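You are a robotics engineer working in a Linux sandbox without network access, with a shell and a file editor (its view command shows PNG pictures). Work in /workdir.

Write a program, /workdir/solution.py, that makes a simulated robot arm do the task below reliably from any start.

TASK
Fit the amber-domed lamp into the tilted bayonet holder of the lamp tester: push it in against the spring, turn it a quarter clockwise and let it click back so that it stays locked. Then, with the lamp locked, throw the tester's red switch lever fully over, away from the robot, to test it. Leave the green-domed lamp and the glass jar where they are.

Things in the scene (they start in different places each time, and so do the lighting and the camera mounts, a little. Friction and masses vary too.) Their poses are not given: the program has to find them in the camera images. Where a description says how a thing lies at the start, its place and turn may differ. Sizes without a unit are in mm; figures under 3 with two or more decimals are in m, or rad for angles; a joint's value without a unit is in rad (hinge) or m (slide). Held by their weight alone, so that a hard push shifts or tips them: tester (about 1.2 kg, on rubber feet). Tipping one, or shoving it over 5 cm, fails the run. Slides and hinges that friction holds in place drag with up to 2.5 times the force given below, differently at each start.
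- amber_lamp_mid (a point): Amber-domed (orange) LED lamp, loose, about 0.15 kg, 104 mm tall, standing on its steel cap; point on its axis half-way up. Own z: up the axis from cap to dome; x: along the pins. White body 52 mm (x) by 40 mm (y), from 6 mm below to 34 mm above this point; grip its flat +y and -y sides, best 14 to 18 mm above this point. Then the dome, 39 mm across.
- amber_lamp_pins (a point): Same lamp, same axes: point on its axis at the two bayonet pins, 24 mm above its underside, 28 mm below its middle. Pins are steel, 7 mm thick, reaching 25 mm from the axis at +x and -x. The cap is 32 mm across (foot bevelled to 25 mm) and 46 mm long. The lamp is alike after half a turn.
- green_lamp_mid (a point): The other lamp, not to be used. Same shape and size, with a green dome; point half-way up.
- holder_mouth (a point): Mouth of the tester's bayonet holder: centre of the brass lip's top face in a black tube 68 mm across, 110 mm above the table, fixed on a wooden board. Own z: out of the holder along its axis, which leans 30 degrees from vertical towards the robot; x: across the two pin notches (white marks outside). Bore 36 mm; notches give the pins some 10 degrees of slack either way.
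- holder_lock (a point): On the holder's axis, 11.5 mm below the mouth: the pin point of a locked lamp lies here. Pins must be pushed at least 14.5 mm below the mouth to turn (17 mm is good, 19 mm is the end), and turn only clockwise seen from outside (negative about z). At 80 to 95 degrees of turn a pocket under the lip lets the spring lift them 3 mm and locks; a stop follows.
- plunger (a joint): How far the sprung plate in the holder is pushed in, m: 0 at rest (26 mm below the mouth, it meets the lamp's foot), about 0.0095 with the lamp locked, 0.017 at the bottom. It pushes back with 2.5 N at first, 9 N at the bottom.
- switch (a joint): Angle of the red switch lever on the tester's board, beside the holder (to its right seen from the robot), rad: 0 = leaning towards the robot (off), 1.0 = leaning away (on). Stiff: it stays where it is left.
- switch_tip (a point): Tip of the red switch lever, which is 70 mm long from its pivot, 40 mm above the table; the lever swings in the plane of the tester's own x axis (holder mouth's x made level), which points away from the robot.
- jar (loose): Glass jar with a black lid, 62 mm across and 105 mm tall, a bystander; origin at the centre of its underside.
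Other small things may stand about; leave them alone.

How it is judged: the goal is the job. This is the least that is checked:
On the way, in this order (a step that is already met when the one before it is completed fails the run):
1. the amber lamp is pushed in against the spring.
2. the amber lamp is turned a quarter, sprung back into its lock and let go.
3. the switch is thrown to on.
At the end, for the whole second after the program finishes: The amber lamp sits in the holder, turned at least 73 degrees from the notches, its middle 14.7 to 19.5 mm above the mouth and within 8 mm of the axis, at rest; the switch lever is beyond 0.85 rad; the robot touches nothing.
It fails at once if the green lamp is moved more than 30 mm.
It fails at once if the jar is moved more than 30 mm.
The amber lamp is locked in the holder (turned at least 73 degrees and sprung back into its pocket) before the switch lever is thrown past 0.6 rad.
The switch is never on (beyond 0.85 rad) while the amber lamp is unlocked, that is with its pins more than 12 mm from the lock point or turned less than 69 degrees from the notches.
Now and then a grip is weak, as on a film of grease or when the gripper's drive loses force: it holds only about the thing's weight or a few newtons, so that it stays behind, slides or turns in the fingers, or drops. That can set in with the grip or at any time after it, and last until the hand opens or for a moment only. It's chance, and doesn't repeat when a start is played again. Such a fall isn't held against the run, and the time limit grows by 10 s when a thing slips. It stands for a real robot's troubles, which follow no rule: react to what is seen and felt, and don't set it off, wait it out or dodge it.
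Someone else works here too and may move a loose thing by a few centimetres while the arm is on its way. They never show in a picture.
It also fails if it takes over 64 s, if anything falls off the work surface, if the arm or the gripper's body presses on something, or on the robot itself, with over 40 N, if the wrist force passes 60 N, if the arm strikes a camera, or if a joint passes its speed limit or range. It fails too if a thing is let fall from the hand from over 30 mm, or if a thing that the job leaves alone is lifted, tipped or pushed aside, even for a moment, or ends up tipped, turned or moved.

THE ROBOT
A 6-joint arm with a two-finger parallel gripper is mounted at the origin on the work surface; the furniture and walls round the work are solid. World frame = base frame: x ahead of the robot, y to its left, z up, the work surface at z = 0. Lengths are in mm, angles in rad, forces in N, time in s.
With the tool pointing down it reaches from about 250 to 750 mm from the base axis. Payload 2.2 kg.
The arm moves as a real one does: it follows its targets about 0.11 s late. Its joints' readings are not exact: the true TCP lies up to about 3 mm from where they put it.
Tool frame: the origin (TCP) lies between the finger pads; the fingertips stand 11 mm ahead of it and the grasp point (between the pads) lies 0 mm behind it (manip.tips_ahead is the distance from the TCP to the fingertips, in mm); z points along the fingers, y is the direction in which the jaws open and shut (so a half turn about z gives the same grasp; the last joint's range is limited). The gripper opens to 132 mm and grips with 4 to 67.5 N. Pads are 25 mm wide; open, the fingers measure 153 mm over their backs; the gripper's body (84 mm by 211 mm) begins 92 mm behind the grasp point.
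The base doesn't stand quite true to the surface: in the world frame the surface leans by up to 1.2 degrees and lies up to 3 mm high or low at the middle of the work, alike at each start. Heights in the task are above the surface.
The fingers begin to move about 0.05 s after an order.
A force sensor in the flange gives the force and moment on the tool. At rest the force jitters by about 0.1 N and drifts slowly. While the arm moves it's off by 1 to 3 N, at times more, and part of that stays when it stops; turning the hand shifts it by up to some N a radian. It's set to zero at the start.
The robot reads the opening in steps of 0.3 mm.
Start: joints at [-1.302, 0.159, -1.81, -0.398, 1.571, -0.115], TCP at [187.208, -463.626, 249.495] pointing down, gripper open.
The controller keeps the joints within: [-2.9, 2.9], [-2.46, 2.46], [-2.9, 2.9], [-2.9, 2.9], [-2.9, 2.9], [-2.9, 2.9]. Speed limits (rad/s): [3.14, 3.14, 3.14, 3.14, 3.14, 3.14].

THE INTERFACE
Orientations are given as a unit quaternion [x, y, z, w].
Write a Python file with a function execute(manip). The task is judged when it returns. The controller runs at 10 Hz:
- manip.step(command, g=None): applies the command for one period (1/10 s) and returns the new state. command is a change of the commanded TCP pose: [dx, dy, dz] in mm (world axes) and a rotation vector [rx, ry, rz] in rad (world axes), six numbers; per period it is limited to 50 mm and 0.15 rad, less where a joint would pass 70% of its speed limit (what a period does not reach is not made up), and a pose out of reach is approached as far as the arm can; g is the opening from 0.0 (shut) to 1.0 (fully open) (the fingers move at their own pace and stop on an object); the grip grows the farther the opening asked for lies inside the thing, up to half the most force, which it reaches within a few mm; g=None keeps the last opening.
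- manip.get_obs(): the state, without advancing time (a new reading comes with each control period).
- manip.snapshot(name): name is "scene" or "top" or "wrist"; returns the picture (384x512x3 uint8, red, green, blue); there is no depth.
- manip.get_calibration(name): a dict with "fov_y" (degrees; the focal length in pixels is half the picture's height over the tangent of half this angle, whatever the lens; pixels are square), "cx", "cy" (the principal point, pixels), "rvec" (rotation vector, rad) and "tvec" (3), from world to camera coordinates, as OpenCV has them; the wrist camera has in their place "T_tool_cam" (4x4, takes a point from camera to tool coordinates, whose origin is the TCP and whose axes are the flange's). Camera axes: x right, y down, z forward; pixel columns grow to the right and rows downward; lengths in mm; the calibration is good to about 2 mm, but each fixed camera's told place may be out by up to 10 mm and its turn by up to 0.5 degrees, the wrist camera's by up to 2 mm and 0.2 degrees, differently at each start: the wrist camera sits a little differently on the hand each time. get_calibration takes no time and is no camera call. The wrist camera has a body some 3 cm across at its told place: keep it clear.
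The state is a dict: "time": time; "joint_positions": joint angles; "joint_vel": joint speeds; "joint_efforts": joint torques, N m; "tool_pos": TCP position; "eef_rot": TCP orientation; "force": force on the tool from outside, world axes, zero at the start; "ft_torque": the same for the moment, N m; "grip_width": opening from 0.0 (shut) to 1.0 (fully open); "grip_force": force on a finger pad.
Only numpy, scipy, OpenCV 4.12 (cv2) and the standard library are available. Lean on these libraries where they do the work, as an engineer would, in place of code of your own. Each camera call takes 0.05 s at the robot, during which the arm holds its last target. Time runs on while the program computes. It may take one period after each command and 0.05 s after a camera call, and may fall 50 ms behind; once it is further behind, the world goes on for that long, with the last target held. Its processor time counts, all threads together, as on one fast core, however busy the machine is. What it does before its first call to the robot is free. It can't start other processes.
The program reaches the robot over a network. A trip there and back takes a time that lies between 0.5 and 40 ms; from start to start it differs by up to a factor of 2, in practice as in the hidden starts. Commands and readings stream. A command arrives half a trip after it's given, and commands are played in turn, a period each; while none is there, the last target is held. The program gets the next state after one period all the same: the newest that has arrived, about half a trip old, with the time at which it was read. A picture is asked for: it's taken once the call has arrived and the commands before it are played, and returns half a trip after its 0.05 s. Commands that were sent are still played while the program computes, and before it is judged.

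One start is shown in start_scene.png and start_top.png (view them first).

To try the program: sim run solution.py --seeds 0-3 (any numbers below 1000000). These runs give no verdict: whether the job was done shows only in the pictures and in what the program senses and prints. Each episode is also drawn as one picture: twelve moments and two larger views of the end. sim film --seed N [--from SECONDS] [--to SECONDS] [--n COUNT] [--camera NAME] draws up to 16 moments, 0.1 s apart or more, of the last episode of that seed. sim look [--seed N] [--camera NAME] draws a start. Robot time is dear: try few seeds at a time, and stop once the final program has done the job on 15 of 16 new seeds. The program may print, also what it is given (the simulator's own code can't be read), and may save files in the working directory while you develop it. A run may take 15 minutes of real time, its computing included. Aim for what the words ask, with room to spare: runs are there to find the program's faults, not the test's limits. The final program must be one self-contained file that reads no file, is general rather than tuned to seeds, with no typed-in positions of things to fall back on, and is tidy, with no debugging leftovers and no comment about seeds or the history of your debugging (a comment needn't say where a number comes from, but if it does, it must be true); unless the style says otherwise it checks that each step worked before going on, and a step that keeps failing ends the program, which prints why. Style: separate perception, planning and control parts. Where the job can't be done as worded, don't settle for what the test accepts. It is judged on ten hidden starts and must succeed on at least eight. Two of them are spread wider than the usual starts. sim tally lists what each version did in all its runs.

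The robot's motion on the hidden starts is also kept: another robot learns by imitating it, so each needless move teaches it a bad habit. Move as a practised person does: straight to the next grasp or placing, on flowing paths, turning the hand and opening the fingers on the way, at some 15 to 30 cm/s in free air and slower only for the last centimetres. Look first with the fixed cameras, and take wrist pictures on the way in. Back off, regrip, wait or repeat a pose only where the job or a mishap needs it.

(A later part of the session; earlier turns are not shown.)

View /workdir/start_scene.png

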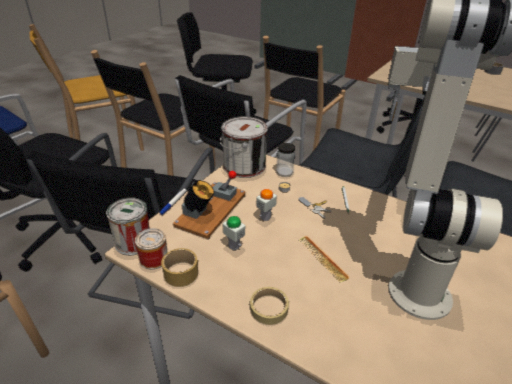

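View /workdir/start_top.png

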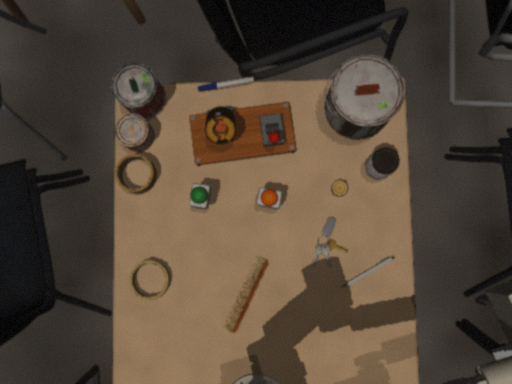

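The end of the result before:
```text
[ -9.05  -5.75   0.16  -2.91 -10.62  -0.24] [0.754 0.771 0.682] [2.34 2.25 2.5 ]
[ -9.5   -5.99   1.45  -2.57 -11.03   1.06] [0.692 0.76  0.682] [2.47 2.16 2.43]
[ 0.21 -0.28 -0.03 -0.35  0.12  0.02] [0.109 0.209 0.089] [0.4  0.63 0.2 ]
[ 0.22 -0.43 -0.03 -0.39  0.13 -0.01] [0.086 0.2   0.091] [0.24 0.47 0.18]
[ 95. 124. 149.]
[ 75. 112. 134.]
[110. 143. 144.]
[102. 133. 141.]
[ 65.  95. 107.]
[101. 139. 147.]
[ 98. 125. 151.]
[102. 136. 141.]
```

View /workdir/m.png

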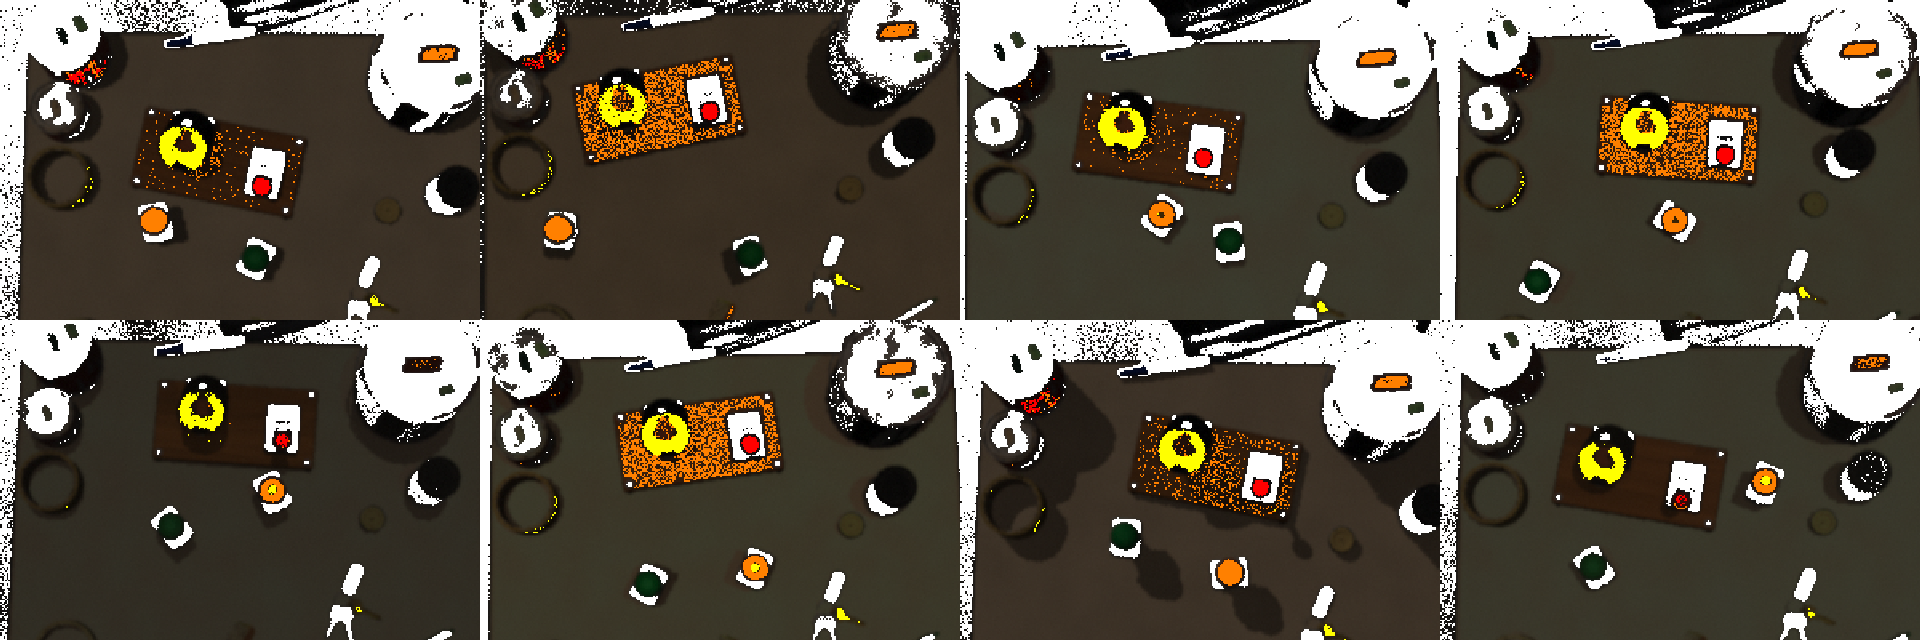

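```bash
cd /workdir; mkdir -p lk; for s in $(seq 0 39); do for c in top wrist; do f=$(sim look --seed $s --camera $c | cut -d' ' -f2); mv $f lk/${c}_$s.png; done; done
python3 -c "
import cv2,numpy as np
T=[];W=[]
for s in range(40):
  t=cv2.imread('lk/top_%d.png'%s);w=cv2.imread('lk/wrist_%d.png'%s)
  tb=cv2.blur(t,(3,3)).astype(int);sc=tb[...,2]-tb[...,0];j=np.unravel_index(sc.argmax(),sc.shape)
  print(s,'top table',np.median(t[240:300,170:230].reshape(-1,3),0)[::-1],'max',tb.reshape(-1,3).max(0)[::-1],'min',tb.reshape(-1,3).min(0)[::-1],'or',tb[j][::-1],'| wrist table',np.percentile(w[240:285,200:330].reshape(-1,3),80,axis=0)[::-1],'body',np.median(w[320:370,100:400].reshape(-1,3),0)[::-1],'min',cv2.blur(w,(3,3)).reshape(-1,3).min(0)[::-1])
  T.append(t[50:280,130:400]);W.append(cv2.resize(w[120:300],(256,90)))
cv2.imwrite('m.png',np.vstack([np.hstack(T[i:i+8]) for i in range(0,40,8)]));cv2.imwrite('m2.png',np.vstack([np.hstack(W[i:i+5]) for i in range(0,40,5)]))
"
```

View /workdir/m.png

View /workdir/m2.png

```text
0 top table [147. 122.  94.] max [200 160 152] min [2 2 0] or [197  88   6] | wrist table [172. 147. 112.] body [65. 64. 57.] min [4 3 0]
1 top table [142. 116.  84.] max [171 141 128] min [1 1 0] or [171  69   0] | wrist table [192. 157. 111.] body [87. 80. 67.] min [ 9 15  0]
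2 top table [154. 127.  97.] max [184 166 157] min [1 1 0] or [184  81   0] | wrist table [190. 160. 120.] body [56. 53. 46.] min [11 12  0]
3 top table [143. 118.  93.] max [194 164 156] min [1 0 0] or [190  81   6] | wrist table [201. 172. 128.] body [69. 66. 57.] min [12 13  0]
4 top table [145. 139. 107.] max [149 146 146] min [0 0 0] or [149  71   1] | wrist table [199. 187. 143.] body [58. 56. 48.] min [9 9 3]
5 top table [140. 132. 100.] max [144 141 146] min [0 0 0] or [143  64   0] | wrist table [224. 212. 158.] body [63. 59. 50.] min [8 8 0]
6 top table [121. 111.  88.] max [123 118 118] min [0 0 0] or [121  62   9] | wrist table [191. 176. 134.] body [60. 59. 52.] min [6 7 0]
7 top table [127. 105.  80.] max [130 125 123] min [0 0 0] or [130  57   0] | wrist table [202. 171. 130.] body [51. 48. 42.] min [4 6 0]
8 top table [145. 136.  99.] max [148 148 149] min [0 0 0] or [148  75   0] | wrist table [213. 195. 139.] body [68. 60. 50.] min [9 8 0]
9 top table [150. 127.  97.] max [153 147 146] min [0 0 0] or [151  70   1] | wrist table [197. 167. 125.] body [57. 55. 47.] min [10 10  5]
10 top table [155. 127.  98.] max [188 171 165] min [1 1 2] or [188  83  17] | wrist table [176. 145. 103.] body [77. 72. 60.] min [ 9 10  0]
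11 top table [149. 123.  96.] max [180 155 144] min [1 1 0] or [180  72   0] | wrist table [195. 162. 123.] body [67. 63. 56.] min [ 8 11  0]
12 top table [148. 124.  96.] max [157 150 148] min [0 0 0] or [156  67   0] | wrist table [214. 187. 146.] body [66. 64. 57.] min [8 9 0]
13 top table [141. 119.  92.] max [180 161 155] min [3 2 2] or [177  82  14] | wrist table [196. 168. 129.] body [73. 72. 63.] min [13 14  5]
14 top table [160. 131. 101.] max [194 180 170] min [1 1 0] or [189  83   2] | wrist table [180. 149. 111.] body [65. 62. 52.] min [13 13  3]
15 top table [142. 135. 104.] max [145 140 138] min [0 1 1] or [141  67  13] | wrist table [191. 178. 135.] body [65. 61. 54.] min [7 8 5]
16 top table [147. 131. 101.] max [150 146 145] min [0 0 0] or [149  64   0] | wrist table [194. 171. 128.] body [64. 60. 52.] min [10 11 10]
17 top table [129. 102.  73.] max [137 126 110] min [1 1 1] or [132  55   8] | wrist table [207. 170. 118.] body [70. 65. 51.] min [9 9 0]
18 top table [140. 116.  88.] max [185 153 142] min [1 1 0] or [184  79   4] | wrist table [185. 154. 111.] body [60. 57. 48.] min [ 8 10  0]
19 top table [139. 115.  89.] max [160 146 146] min [1 1 1] or [158  71   9] | wrist table [209. 178. 135.] body [71. 68. 59.] min [10 11  0]
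20 top table [67. 56. 43.] max [203 177 167] min [3 4 0] or [203  92   3] | wrist table [153. 128.  95.] body [113. 108.  94.] min [6 5 0]
21 top table [147. 122.  96.] max [158 150 139] min [0 0 0] or [158  72  12] | wrist table [211. 180. 137.] body [80. 77. 68.] min [8 8 0]
22 top table [154. 139. 107.] max [156 151 154] min [0 0 0] or [156  79   0] | wrist table [195. 176. 132.] body [58. 55. 46.] min [6 7 0]
23 top table [110.  88.  65.] max [167 141 127] min [1 1 0] or [166  64   0] | wrist table [206. 168. 119.] body [67. 62. 51.] min [10 18  0]
24 top table [122. 117.  98.] max [125 120 120] min [0 0 0] or [125  69   1] | wrist table [204. 199. 159.] body [57. 55. 49.] min [4 5 0]
25 top table [158. 130. 100.] max [188 175 161] min [5 5 5] or [184  80  15] | wrist table [194. 163. 120.] body [81. 78. 65.] min [10 10  0]
26 top table [144. 121.  96.] max [160 150 146] min [2 1 2] or [158  69   4] | wrist table [209. 181. 142.] body [66. 65. 58.] min [8 9 0]
27 top table [136. 113.  85.] max [149 137 129] min [0 0 0] or [149  65   1] | wrist table [204. 173. 133.] body [84. 80. 71.] min [8 9 0]
28 top table [146. 123.  99.] max [162 153 150] min [0 1 0] or [161  71   0] | wrist table [196. 171. 136.] body [74. 75. 67.] min [8 9 0]
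29 top table [146. 120.  91.] max [175 158 151] min [1 1 0] or [175  73   0] | wrist table [181. 149. 109.] body [63. 59. 50.] min [7 8 0]
30 top table [135. 112.  89.] max [167 156 153] min [1 1 0] or [164  70   0] | wrist table [179. 156. 120.] body [106. 106.  95.] min [7 8 0]
31 top table [153. 129.  98.] max [157 157 159] min [0 0 0] or [156  68   2] | wrist table [197. 165. 120.] body [67. 63. 54.] min [2 1 0]
32 top table [120. 117.  95.] max [124 120 119] min [0 0 0] or [122  65   0] | wrist table [220. 215. 171.] body [59. 59. 53.] min [7 7 0]
33 top table [154. 137. 111.] max [157 146 146] min [1 0 0] or [157  71   0] | wrist table [199. 178. 139.] body [86. 85. 77.] min [3 2 0]
34 top table [146. 122.  90.] max [148 142 136] min [1 1 1] or [145  66  12] | wrist table [211. 176. 128.] body [76. 71. 58.] min [6 8 0]
35 top table [143. 119.  90.] max [153 145 139] min [1 1 1] or [151  70  18] | wrist table [194. 161. 118.] body [51. 48. 40.] min [7 8 0]
36 top table [145. 127.  95.] max [147 143 137] min [1 0 0] or [144  73   3] | wrist table [217. 193. 141.] body [71. 67. 55.] min [9 9 0]
37 top table [136. 116.  88.] max [139 132 126] min [1 0 0] or [139  61   0] | wrist table [198. 171. 130.] body [52. 51. 44.] min [6 7 0]
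38 top table [132. 115.  89.] max [135 127 122] min [1 1 1] or [133  67   6] | wrist table [217. 194. 148.] body [52. 51. 44.] min [4 5 4]
39 top table [155. 134. 105.] max [158 153 153] min [0 1 0] or [158  66   0] | wrist table [207. 179. 135.] body [64. 60. 52.] min [9 9 0]
```

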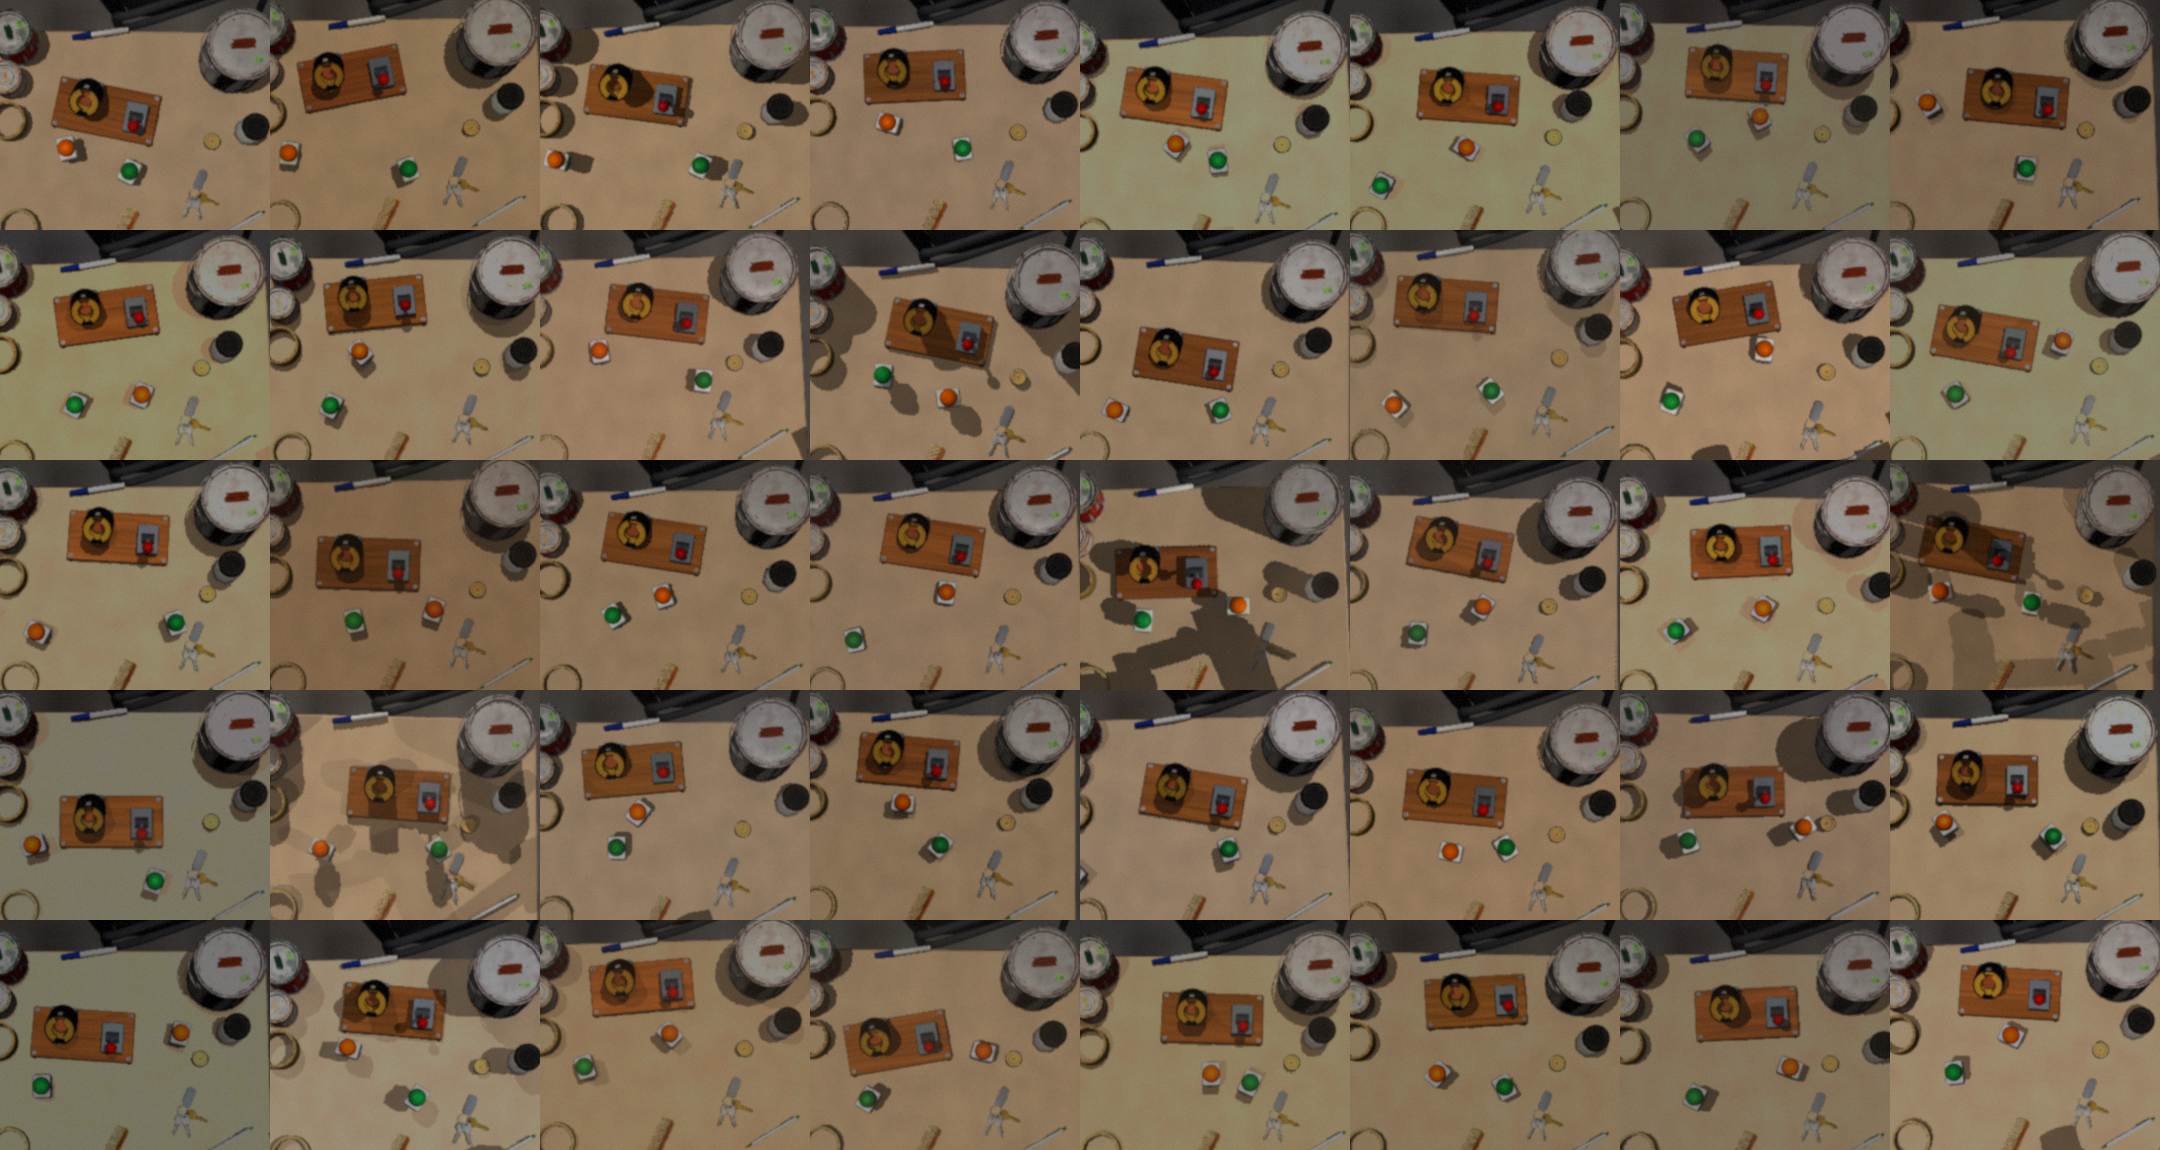

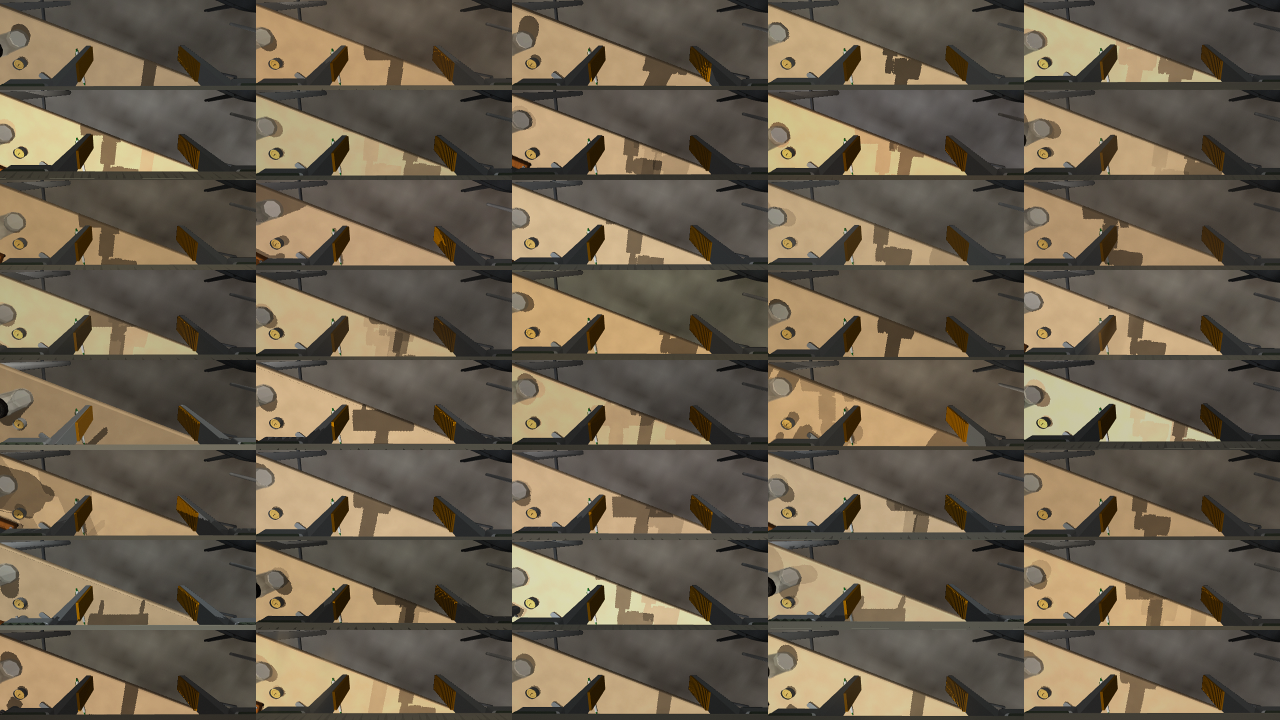

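```bash
cd /workdir; cat > part1.py <<'E'
"""Fit the amber lamp into the tester's bayonet holder, then throw the switch.

Perception   fits outline models of the lamp and the tester to camera pictures.
Planning     turns the poses found into tool poses; it never moves the robot.
Control      plays overlapping strokes on the arm and reads its force sensor.
Job          runs the steps, checks each one and recovers from slips.

Lengths are in mm, angles in rad, forces in N. Poses are 4x4 matrices.
"""
from functools import cached_property

import cv2
import numpy as np
from scipy.spatial.transform import Rotation

DEG = np.pi / 180
UP = np.array([0.0, 0.0, 1.0])


class Failure(Exception):
    """The job cannot go on."""


class Mishap(Exception):
    """A step went wrong in a way that another try may mend."""


# ------------------------------------------------------------------ geometry

def shift(x=0.0, y=0.0, z=0.0):
    pose = np.eye(4)
    pose[:3, 3] = x, y, z
    return pose


def turn(x=0.0, y=0.0, z=0.0):
    """Pose of the rotation vector (x, y, z)."""
    pose = np.eye(4)
    pose[:3, :3] = cv2.Rodrigues(np.array([x, y, z], float))[0]
    return pose


def inv(pose):
    return np.linalg.inv(pose)


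def apply(pose, points):
    return np.asarray(points, float) @ pose[:3, :3].T + pose[:3, 3]


def rotation_between(a, b):
    """World rotation vector that takes the axes of pose a to those of pose b."""
    return Rotation.from_matrix(b[:3, :3] @ a[:3, :3].T).as_rotvec()


def displaced(pose, move):
    """Pose after a world-axes translation move[:3] and a rotation move[3:] on the spot."""
    out = turn(*move[3:]) @ pose
    out[:3, 3] = pose[:3, 3] + move[:3]
    return out


def difference(a, b):
    """The move for which displaced(a, move) is b."""
    return np.r_[b[:3, 3] - a[:3, 3], rotation_between(a, b)]


def heading(pose):
    return np.arctan2(pose[1, 0], pose[0, 0])


def wrap(angle, period=2 * np.pi):
    return (angle + period / 2) % period - period / 2


def circle(radius, z=0.0, angles=np.arange(24) * 15 * DEG):
    return np.c_[radius * np.cos(angles), radius * np.sin(angles), np.full(len(angles), z)]


def sphere(radius, step=30):
    return np.vstack([circle(radius * np.cos(e), radius * np.sin(e), np.arange(0, 360, step) * DEG)
                      for e in np.arange(-90, 91, step) * DEG])


# -------------------------------------------------------------------- models
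# The lamp's frame lies at its middle, z towards the dome, x along the pins.
LAMP_HALF = 52.0
PINS_BELOW_MID = 28.0
BODY_WIDTH = 40.0
DOME_CENTRE = np.array([0.0, 0.0, 40.0])
DOME_RADIUS = 19.0
DOME = np.vstack([circle(DOME_RADIUS, 34.0)] + [circle(6.7 + 12.3 * np.cos(e), 37.5 + 14.5 * np.sin(e))
                                                for e in np.linspace(0, np.pi / 2, 5)])
BODY = np.vstack([sphere(5.0, 45) + (x, y, z) for x in (-21, 21) for y in (-15, 15) for z in (-1, 29)])
CAP = np.vstack([circle(16.0, -6.0), circle(16.0, -48.0), circle(12.5, -52.0)])

# The tester's frame lies at the holder's mouth, z up from the table, x away from the robot.
MOUTH_HEIGHT = 110.0
HOLDER = turn(y=-30 * DEG)
LIP_RADIUS = 31.0
SCREWS = [(x, y, -90.8) for x in (-44.5, 57.0) for y in (64.7, -154.3)]
SCREW_RADIUS = 4.5
BALL_RADIUS = 12.5
LEVER_PIVOT = np.array([5.4, -114.6, -67.4])
LEVER_LENGTH = 70.0


def ball_centre(angle):
    """Centre of the lever's red ball in the tester's frame, for a switch angle from 0 to 1."""
    return LEVER_PIVOT + LEVER_LENGTH * np.array([np.sin(angle - 0.5), 0.0, np.cos(angle - 0.5)])


# ---------------------------------------------------------------- perception

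def ramp(value, low, high):
    return np.clip((value - low) / (high - low), 0, 1)


class View:
    """A picture, its camera, and colour maps made of ratios so that shadows hardly show."""

    def __init__(self, image, calibration, pose):
        self.r, self.g, self.b = cv2.split(image.astype(np.float32) + 1)
        self.focal = image.shape[0] / 2 / np.tan(calibration["fov_y"] * DEG / 2)
        self.centre = np.array([calibration["cx"], calibration["cy"]])
        self.pose = pose

    def depth(self, point):
        return (point - self.pose[:3, 3]) @ self.pose[:3, 2]

    def project(self, points):
        local = (points - self.pose[:3, 3]) @ self.pose[:3, :3]
        return self.centre + self.focal * local[..., :2] / np.maximum(local[..., 2:], 1.0)

    def on_plane(self, pixel, plane):
        """World point where a pixel's ray meets the x-y plane of the pose `plane`."""
        ray = self.pose[:3, :3] @ np.r_[(pixel - self.centre) / self.focal, 1.0]
        eye, normal = self.pose[:3, 3], plane[:3, 2]
        return eye + ray * ((plane[:3, 3] - eye) @ normal) / (ray @ normal)

    @cached_property
    def blueness(self):
        return self.b / np.maximum(self.r, self.g)

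    @cached_property
    def vivid(self):
        return 1 - ramp(self.blueness, 0.0, 0.6)

    @cached_property
    def amber(self):
        hue = self.g / self.r
        return self.vivid * ramp(hue, 0.2, 0.3) * ramp(hue, 0.76, 0.66) * ramp(self.r, 20, 40)

    @cached_property
    def green(self):
        return ramp(self.g / np.maximum(self.r, self.b), 1.1, 1.8) * ramp(self.g, 15, 30)

    @cached_property
    def white(self):
        return ramp(self.blueness, 0.45, 1.0) * ramp(self.g, 18, 32)

    @cached_property
    def red(self):
        return ramp(self.g / self.r, 0.5, 0.1) * ramp(self.r, 15, 35)

    @cached_property
    def brass(self):
        return ramp(self.blueness, 0.55, 0.35) * ramp(self.g / self.r, 0.56, 0.68) * ramp(self.g, 15, 30)

    @cached_property
    def yellow(self):
        return np.log1p(np.maximum(self.g - self.b, 0) / 20) / 1.6


def sample(image, pixels):
    """Bilinear values at an array of pixels with two leading axes; 0 outside the picture."""
    return cv2.remap(image, pixels.astype(np.float32), None, cv2.INTER_LINEAR)


def find_spots(view, colour, point, inner, outer, reach=None, count=1):
    """Best (score, pixel) pairs for a round patch of colour, near a world point if `reach` is given.

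    The patch is a ring from radius `inner` to `outer`, in mm at the point's distance.
    """
    scale = view.focal / max(view.depth(point), 100.0)
    size = int(outer * scale * 1.3) + 2
    radius = np.hypot(*np.mgrid[-size:size + 1, -size:size + 1]) / scale
    patch = (radius >= inner) & (radius < outer * 0.95)
    around = (radius > outer * 1.05) & (radius < outer * 1.3) | (radius < inner * 0.7)
    kernel = (patch / patch.sum() - around / around.sum()).astype(np.float32)
    low, high = np.zeros(2, int), np.array(colour.shape[::-1])
    if reach is not None:
        pixel, half = view.project(point), reach * scale + size
        low, high = (np.clip(pixel + side * half, 0, high).astype(int) for side in (-1, 1))
        if (high - low).min() < 2 * size:
            return [(0.0, pixel)]
    score = cv2.filter2D(colour[low[1]:high[1], low[0]:high[0]], -1, kernel, borderType=cv2.BORDER_REPLICATE)
    spots = []
    for _ in range(count):
        _, best, _, at = cv2.minMaxLoc(score)
        spots.append((best, low + at))
        cv2.circle(score, at, size, 0, -1)
    return spots


def silhouette(view, pose, vertices, count):
    """Evenly spread model points on a convex part's outline, and their outward image normals."""
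    pixels = view.project(apply(pose, vertices))
    hull = cv2.convexHull(pixels.astype(np.float32), returnPoints=False)[:, 0]
    hull = np.r_[hull, hull[0]]
    edges = np.diff(pixels[hull], axis=0)
    lengths = np.linalg.norm(edges, axis=1) + 1e-9
    ends = np.cumsum(lengths)
    along = (np.arange(count) + 0.5) / count * ends[-1]
    k = np.searchsorted(ends, along)
    back = ((ends[k] - along) / lengths[k])[:, None]
    points = vertices[hull[k]] * back + vertices[hull[k + 1]] * (1 - back)
    return points, edges[k, ::-1] * (1, -1) / lengths[k, None]


def dome_outline(view, pose):
    return [(view.vivid, *silhouette(view, pose, DOME, 48))]


def lamp_outline(view, pose):
    """Parts of the lamp's outline: (colour map that falls outwards, model points, normals)."""
    outline = dome_outline(view, pose)
    nearer = [DOME]
    for part, count in ((BODY, 72), (CAP, 32)):
        points, normals = silhouette(view, pose, part, count)
        pixels = view.project(apply(pose, points))
        clear = np.ones(count, bool)
        for other in nearer:
            hull = cv2.convexHull(view.project(apply(pose, other)).astype(np.float32))
            clear &= [cv2.pointPolygonTest(hull, tuple(p), True) < -1.5 for p in pixels]
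        if clear.sum() > 3:
            outline.append((view.white, points[clear], normals[clear]))
        nearer.append(part)
    return outline


def lip_outline(view, pose):
    points, normals = silhouette(view, pose, apply(HOLDER, circle(LIP_RADIUS, 0, np.arange(72) * 5 * DEG)), 80)
    off_notch = np.abs(points[:, 1]) > LIP_RADIUS * np.sin(28 * DEG)
    return [(view.yellow, points[off_notch], normals[off_notch])]


def ball_outline(view, pose, angle=0.0):
    return [(view.red, *silhouette(view, pose, sphere(BALL_RADIUS, 15) + ball_centre(angle), 24))]


def tester_outline(view, pose):
    screws = [(view.white, *silhouette(view, pose, circle(SCREW_RADIUS) + at, 12)) for at in SCREWS]
    return lip_outline(view, pose) + ball_outline(view, pose) + screws


def contrast(view, pose, outline):
    """Mean fall of the colour maps across an outline."""
    falls = []
    for colour, points, normals in outline:
        pixels = view.project(apply(pose, points))
        inside, outside = sample(colour, np.stack([pixels - 1.5 * normals, pixels + 1.5 * normals]))
        falls.append(np.clip(inside - outside, -0.3, 0.3))
    return np.concatenate(falls).mean()


def edge_offsets(colour, pixels, normals, reach):
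    """Distance along each normal to the best falling edge, and a weight from 0 to 1 for it."""
    steps = np.arange(-reach - 1, reach + 1.01, 0.25)
    profile = sample(colour, pixels[:, None] + steps[:, None] * normals[:, None])
    fall, steps = profile[:, :-8] - profile[:, 8:], steps[4:-4]
    best = np.argmax(fall * (1 - 0.5 * (steps / reach) ** 2), axis=1)
    peak = fall[np.arange(len(best)), best]
    mass = np.maximum(fall - 0.6 * peak[:, None], 0) * (np.abs(steps - steps[best, None]) <= 1.5)
    in_picture = ((pixels > reach + 1) & (pixels < np.array(colour.shape[::-1]) - reach - 2)).all(axis=1)
    return mass @ steps / (mass.sum(axis=1) + 1e-9), ramp(peak, 0.06, 0.2) * in_picture


def fit(view, start, outline_of, spread, reaches=(5, 4, 3, 2, 2)):
    """Pull a model's outline on to the picture's edges by robust Gauss-Newton steps.

    `spread` is the uncertainty of `start` along and about its own axes. Returns the pose and,
    for each part of the outline, the share of its points that lie on an edge.
    """
    spread = np.asarray(spread, float)
    pose, total = start, np.zeros(6)
    for reach in reaches:
        rows, offsets, weights = [], [], []
        for colour, points, normals in outline_of(view, pose):
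            world = apply(pose, points)
            pixels = view.project(world)
            offset, weight = edge_offsets(colour, pixels, normals, reach)
            slope = np.stack([((view.project(world + 0.1 * axis) - pixels) * normals).sum(axis=1) / 0.1
                              for axis in pose[:3, :3].T], axis=1)
            rows.append(np.c_[slope, np.cross(points, slope)] * spread)
            offsets.append(offset)
            weights.append(weight)
        a, b, w = np.vstack(rows), np.concatenate(offsets), np.concatenate(weights)
        step = np.zeros(6)
        for _ in range(4):
            weighted = a.T * w / (1 + ((b - a @ step) / (0.25 * reach)) ** 2) ** 2
            step = np.linalg.solve(weighted @ a + np.eye(6), weighted @ b - total)
        total += step
        pose = start @ shift(*(total * spread)[:3]) @ turn(*(total * spread)[3:])
    return pose, [np.mean((np.abs(o) < 1.0) & (w > 0.3)) for o, w in zip(offsets, weights)]


def table_under(tester):
    return tester @ shift(z=-MOUTH_HEIGHT)


def find_tester(view):
    """Rough pose of the tester in an overhead picture: a brass ring with a red ball beside it."""
    level = shift(z=MOUTH_HEIGHT)
    middle = view.on_plane(view.centre, level)
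    beside = ball_centre(0.0)
    pairs = []
    for ring_score, ring in find_spots(view, view.brass, middle, 18, LIP_RADIUS, count=4):
        mouth = view.on_plane(ring, level)
        for ball_score, ball in find_spots(view, view.red, mouth, 0, BALL_RADIUS, reach=140, count=3):
            gap = view.on_plane(ball, shift(z=MOUTH_HEIGHT + beside[2])) - mouth
            yaw = wrap(np.arctan2(gap[1], gap[0]) - np.arctan2(beside[1], beside[0]))
            if abs(np.hypot(*gap[:2]) - np.hypot(*beside[:2])) < 15 and abs(yaw) < np.pi / 2:
                pairs.append((min(ring_score, ball_score), shift(*mouth) @ turn(z=yaw)))
    score, tester = max(pairs, key=lambda pair: pair[0], default=(0.0, None))
    if score < 0.12:
        return None
    return fit(view, tester, tester_outline, (5, 5, 0, 0, 0, 0.05), (3, 2, 2))[0]


def refine_tester(view, tester, rough):
    """Pose of the tester from a wrist picture, or None if too little of it shows."""
    spread = (3, 3, 2, 0.005, 0.005, 0.02)
    if rough:
        moves = np.mgrid[-40:41, -40:41].reshape(2, -1).T
        score = 0.0
        for colour, points, normals in lip_outline(view, tester) + ball_outline(view, tester):
            pixels = view.project(apply(tester, points))[::2] + moves[:, None]
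            inner = view.brass if colour is view.yellow else colour
            across = 3 * normals[::2]
            score = score + (sample(inner, pixels - across) - sample(inner, pixels + across)).sum(axis=1)
        mouth = view.on_plane(view.project(tester[:3, 3]) + moves[np.argmax(score)], tester)
        tester = shift(*(mouth - tester[:3, 3])) @ tester
        spread = (8, 8, 5, 0.015, 0.015, 0.05)
    tester, shares = fit(view, tester, tester_outline, spread, (7, 5, 4, 3, 2, 2) if rough else (4, 3, 2, 2))
    landmarks = sum(share > 0.5 for share in shares[1:])
    return tester if shares[0] > (0.6 if rough else 0.35) and landmarks >= 2 else None


def lamp_fits(shares):
    return shares[0] > 0.45 and shares[1] > 0.3


def find_standing_lamp(view, table, near=None):
    """Pose of the amber lamp standing on the table, or None."""
    level = table @ shift(z=LAMP_HALF + DOME_CENTRE[2])
    point = view.on_plane(view.centre, level) if near is None else apply(near, DOME_CENTRE)
    score, pixel = find_spots(view, view.amber, point, 0, DOME_RADIUS, reach=None if near is None else 80)[0]
    if score < 0.3:
        return None
    x, y, _ = apply(inv(table), view.on_plane(pixel, level))
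    lamp, _ = fit(view, table @ shift(x, y, LAMP_HALF), dome_outline, (5, 5, 0, 0, 0, 0), (4, 2))
    lamp = max((lamp @ turn(z=yaw) for yaw in np.arange(0, 180, 12) * DEG),
               key=lambda pose: contrast(view, pose, lamp_outline(view, pose)[1:2]))
    lamp, shares = fit(view, lamp, lamp_outline, (3, 3, 0.3, 0, 0, 0.15), (3, 2, 2))
    return lamp if lamp_fits(shares) else None
E
cat > t1.py <<'E'
exec(open('part1.py').read())
import pickle,time
def draw(view,items,crop=None):
    im=np.dstack([view.b,view.g,view.r]).clip(0,255).astype('uint8');im=cv2.resize(im,None,fx=3,fy=3,interpolation=cv2.INTER_CUBIC)
    for pose,fn in items:
        if pose is None: continue
        for c,p,n in fn(view,pose):
            for u in view.project(apply(pose,p)): cv2.circle(im,tuple(((u+.5)*3).astype(int)),1,(255,0,255),-1)
    return im
def fixed(im,c):
    T=turn(*c['rvec']);T[:3,3]=c['tvec'];return View(im,c,inv(T))
def TP(o):
    M=np.eye(4);M[:3,:3]=Rotation.from_quat(o['eef_rot']).as_matrix();M[:3,3]=o['tool_pos'];return M
if __name__=='__main__':
  D=pickle.load(open('d/s0.pkl','rb'));I=[]
  for s in range(40):
    v=fixed(cv2.imread('lk/top_%d.png'%s)[...,::-1],D['top_cal']);t0=time.time()
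    T=find_tester(v);l=find_standing_lamp(v,np.eye(4));dt=time.time()-t0
    print(s,None if T is None else (T[:2,3].round(),round(heading(T)/DEG)),None if l is None else (l[:2,3].round(),round(heading(l)/DEG)),round(dt,3),[round(x[0],2) for x in find_spots(v,v.amber,np.array([500,0,90.]),0,19,count=2)],[round(x[0],2) for x in find_spots(v,v.brass,np.array([500,0,90.]),18,31,count=2)])
    if l is not None:
        u=(v.project(l[:3,3])*3).astype(int);I.append(cv2.resize(draw(v,[(l,lamp_outline)])[u[1]-60:u[1]+60,u[0]-60:u[0]+60],(200,200)))
    else:I.append(np.zeros((200,200,3),'uint8'))
  cv2.imwrite('m.png',np.vstack([np.hstack(I[i:i+8]) for i in range(0,40,8)]))
  v=fixed(D['top'],D['top_cal']);T0=find_tester(v);l0=find_standing_lamp(v,np.eye(4))
  L,P,c=pickle.load(open('d/p1.pkl','rb'))
  for p in P:
    a,b=TP(p[2]),TP(p[3]);M=displaced(b,difference(b,a)*.048/(p[3]['time']-p[2]['time']));v=View(p[1],c,M@c['T_tool_cam']);t0=time.time()
    T=refine_tester(v,T0,True);t1=time.time();l=find_standing_lamp(v,table_under(T if T is not None else T0),l0);t2=time.time()
    print(p[0],None if T is None else (T[:3,3].round(1),(rotation_between(np.eye(4),T)/DEG).round(1)),None if l is None else (l[:3,3].round(1),round(heading(l)/DEG,1)),round(t1-t0,3),round(t2-t1,3))
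E
OMP_NUM_THREADS=1 python3 t1.py
```

View /workdir/m.png

```text
0 (array([573.,  90.]), -11) (array([476., 130.]), 13) 0.038 [0.88, 0.33] [0.68, 0.21]
1 (array([632., 146.]), 11) (array([464., 234.]), -4) 0.037 [0.91, 0.36] [0.61, 0.24]
2 (array([607., 113.]), -8) (array([451., 240.]), 75) 0.036 [0.89, 0.34] [0.68, 0.19]
3 (array([642.,  94.]), 3) (array([532., 104.]), 73) 0.037 [0.85, 0.34] [0.72, 0.19]
4 (array([600., 119.]), -7) (array([485.,  65.]), 143) 0.037 [0.86, 0.35] [0.73, 0.18]
5 (array([601.,  62.]), -4) (array([475.,  18.]), 57) 0.038 [0.83, 0.4] [0.77, 0.21]
6 (array([652.,  66.]), -5) (array([545., -30.]), 29) 0.038 [0.7, 0.28] [0.6, 0.17]
7 (array([597.,  42.]), -5) (array([577., 195.]), 33) 0.037 [0.9, 0.35] [0.69, 0.19]
8 (array([620.,  88.]), 8) (array([437., -35.]), 159) 0.036 [0.86, 0.36] [0.79, 0.2]
9 (array([649.,  93.]), 5) (array([534.,  77.]), 38) 0.038 [0.83, 0.35] [0.8, 0.2]
10 (array([633.,  64.]), -6) (array([534., 146.]), 10) 0.037 [0.74, 0.33] [0.72, 0.17]
11 (array([597.,  37.]), -12) (array([432., -28.]), 96) 0.037 [0.9, 0.33] [0.71, 0.2]
12 (array([529.,  90.]), -8) (array([405., 196.]), 68) 0.039 [0.86, 0.34] [0.68, 0.18]
13 (array([652., 116.]), -7) (array([417., 178.]), 45) 0.039 [0.77, 0.33] [0.63, 0.16]
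14 (array([623.,  90.]), 10) (array([541., -42.]), 174) 0.037 [0.86, 0.35] [0.8, 0.23]
15 (array([580., 119.]), -11) (array([ 558., -105.]), 157) 0.038 [0.65, 0.29] [0.56, 0.15]
16 (array([646.,  62.]), -5) (array([422., 193.]), 64) 0.039 [0.86, 0.37] [0.8, 0.18]
17 (array([581., 110.]), -2) (array([472., -86.]), 160) 0.039 [0.77, 0.29] [0.54, 0.21]
18 (array([638.,  73.]), -9) (array([503.,   4.]), 17) 0.038 [0.84, 0.34] [0.75, 0.2]
19 (array([633.,  52.]), -9) (array([508., -24.]), 172) 0.039 [0.77, 0.34] [0.74, 0.18]
20 (array([557., 135.]), -1) (array([481., -72.]), 92) 0.04 [0.87, 0.3] [0.66, 0.21]
21 (array([624.,  79.]), -11) (array([478., -16.]), 145) 0.039 [0.72, 0.31] [0.61, 0.17]
22 (array([607.,  55.]), 1) (array([473., -39.]), 149) 0.038 [0.82, 0.37] [0.8, 0.19]
23 (array([624., 145.]), -10) (array([512., 166.]), 103) 0.039 [0.88, 0.35] [0.72, 0.25]
24 (array([514.,  79.]), 0) (array([461., 203.]), 106) 0.04 [0.87, 0.34] [0.53, 0.17]
25 (array([581.,  36.]), -4) (array([452., 165.]), 63) 0.039 [0.73, 0.25] [0.56, 0.21]
26 (array([633., 121.]), 6) (array([531.,  62.]), 143) 0.04 [0.78, 0.27] [0.66, 0.17]
27 (array([662., 107.]), -6) (array([554.,  73.]), 84) 0.037 [0.84, 0.35] [0.77, 0.21]
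28 (array([584.,  73.]), -9) (array([399., 291.]), 46) 0.037 [0.9, 0.33] [0.68, 0.18]
29 (array([575.,  93.]), -6) (array([446.,  54.]), 79) 0.039 [0.87, 0.34] [0.71, 0.22]
30 (array([585.,  72.]), 3) (array([ 499., -128.]), 123) 0.038 [0.84, 0.34] [0.69, 0.19]
31 (array([615., 109.]), -1) (array([509., 156.]), 33) 0.039 [0.82, 0.34] [0.71, 0.18]
32 (array([558., 143.]), -6) (array([ 554., -122.]), 168) 0.037 [0.85, 0.35] [0.69, 0.17]
33 (array([617.,  52.]), -8) (array([520., 105.]), 73) 0.037 [0.87, 0.34] [0.71, 0.19]
34 (array([662., 101.]), 3) (array([551., -10.]), 44) 0.039 [0.71, 0.25] [0.64, 0.21]
35 (array([528., 131.]), 10) (array([ 515., -105.]), 71) 0.039 [0.67, 0.28] [0.57, 0.21]
36 (array([597.,  31.]), -2) (array([463., -13.]), 2) 0.038 [0.78, 0.28] [0.71, 0.18]
37 (array([631.,  43.]), 4) (array([463.,  83.]), 140) 0.039 [0.86, 0.34] [0.61, 0.22]
38 (array([604.,  45.]), 3) (array([ 477., -100.]), 72) 0.04 [0.78, 0.26] [0.71, 0.17]
39 (array([657.,  60.]), -2) (array([551.,  11.]), 62) 0.039 [0.85, 0.34] [0.81, 0.19]
a (array([564.2,  88.6, 111.9]), array([ -1. ,  -0.2, -11.3])) (array([468. , 126.3,  53.1]), np.float64(13.1)) 0.015 0.015
b (array([564.4,  88.8, 111.9]), array([ -0.9,  -0.2, -11.2])) (array([468.4, 126.6,  52.9]), np.float64(13.0)) 0.016 0.014
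c (array([564.2,  88.8, 111.6]), array([ -0.9,  -0.2, -11.3])) (array([467.7, 126.5,  52.8]), np.float64(13.0)) 0.014 0.013
d (array([564.4,  88.9, 111.8]), array([ -1. ,  -0. , -11.1])) None 0.014 0.013
e (array([565. ,  89.5, 112. ]), array([ -1. ,  -0.4, -11.2])) (array([469.2, 126.9,  52.9]), np.float64(12.9)) 0.014 0.014
f (array([564.3,  88.7, 111.5]), array([ -1. ,   0.1, -11.2])) None 0.014 0.014
mv (array([564.1,  89.4, 111.4]), array([ -1. ,  -0. , -11.2])) None 0.014 0.014
mv (array([564.5,  87.6, 111.7]), array([ -1.3,  -0.1, -11.2])) (array([468.4, 125.1,  52.9]), np.float64(13.0)) 0.014 0.014
mv (array([564.6,  89.2, 112.3]), array([ -0.9,  -0.2, -11.2])) (array([468.8, 126.8,  53.5]), np.float64(12.5)) 0.014 0.013
mv (array([564.4,  88.9, 112. ]), array([ -0.9,  -0.2, -11.3])) (array([468.6, 126.6,  53.1]), np.float64(13.1)) 0.014 0.013
g (array([564.5,  89.1, 112. ]), array([ -0.9,  -0.3, -11.3])) (array([468.6, 126.9,  53.1]), np.float64(13.2)) 0.014 0.015
mv (array([564.7,  88.8, 112.2]), array([ -0.9,  -0.3, -11.2])) (array([468.8, 126.3,  53.2]), np.float64(13.2)) 0.015 0.014
mv (array([564.5,  88.4, 111.6]), array([ -0.9,  -0.2, -11.2])) (array([468.5, 126. ,  52.8]), np.float64(13.0)) 0.016 0.014
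mv (array([564.6,  88.2, 111.3]), array([ -1. ,  -0.1, -11.3])) (array([468.4, 125.9,  52.5]), np.float64(12.9)) 0.014 0.014
mv (array([564.4,  88.6, 110.9]), array([ -1. ,  -0.1, -11.3])) (array([468.3, 126.4,  52.2]), np.float64(12.9)) 0.014 0.014
h (array([564.4,  88.3, 110.8]), array([ -1. ,  -0.1, -11.2])) (array([468.2, 125.8,  52.1]), np.float64(13.3)) 0.014 0.014
```

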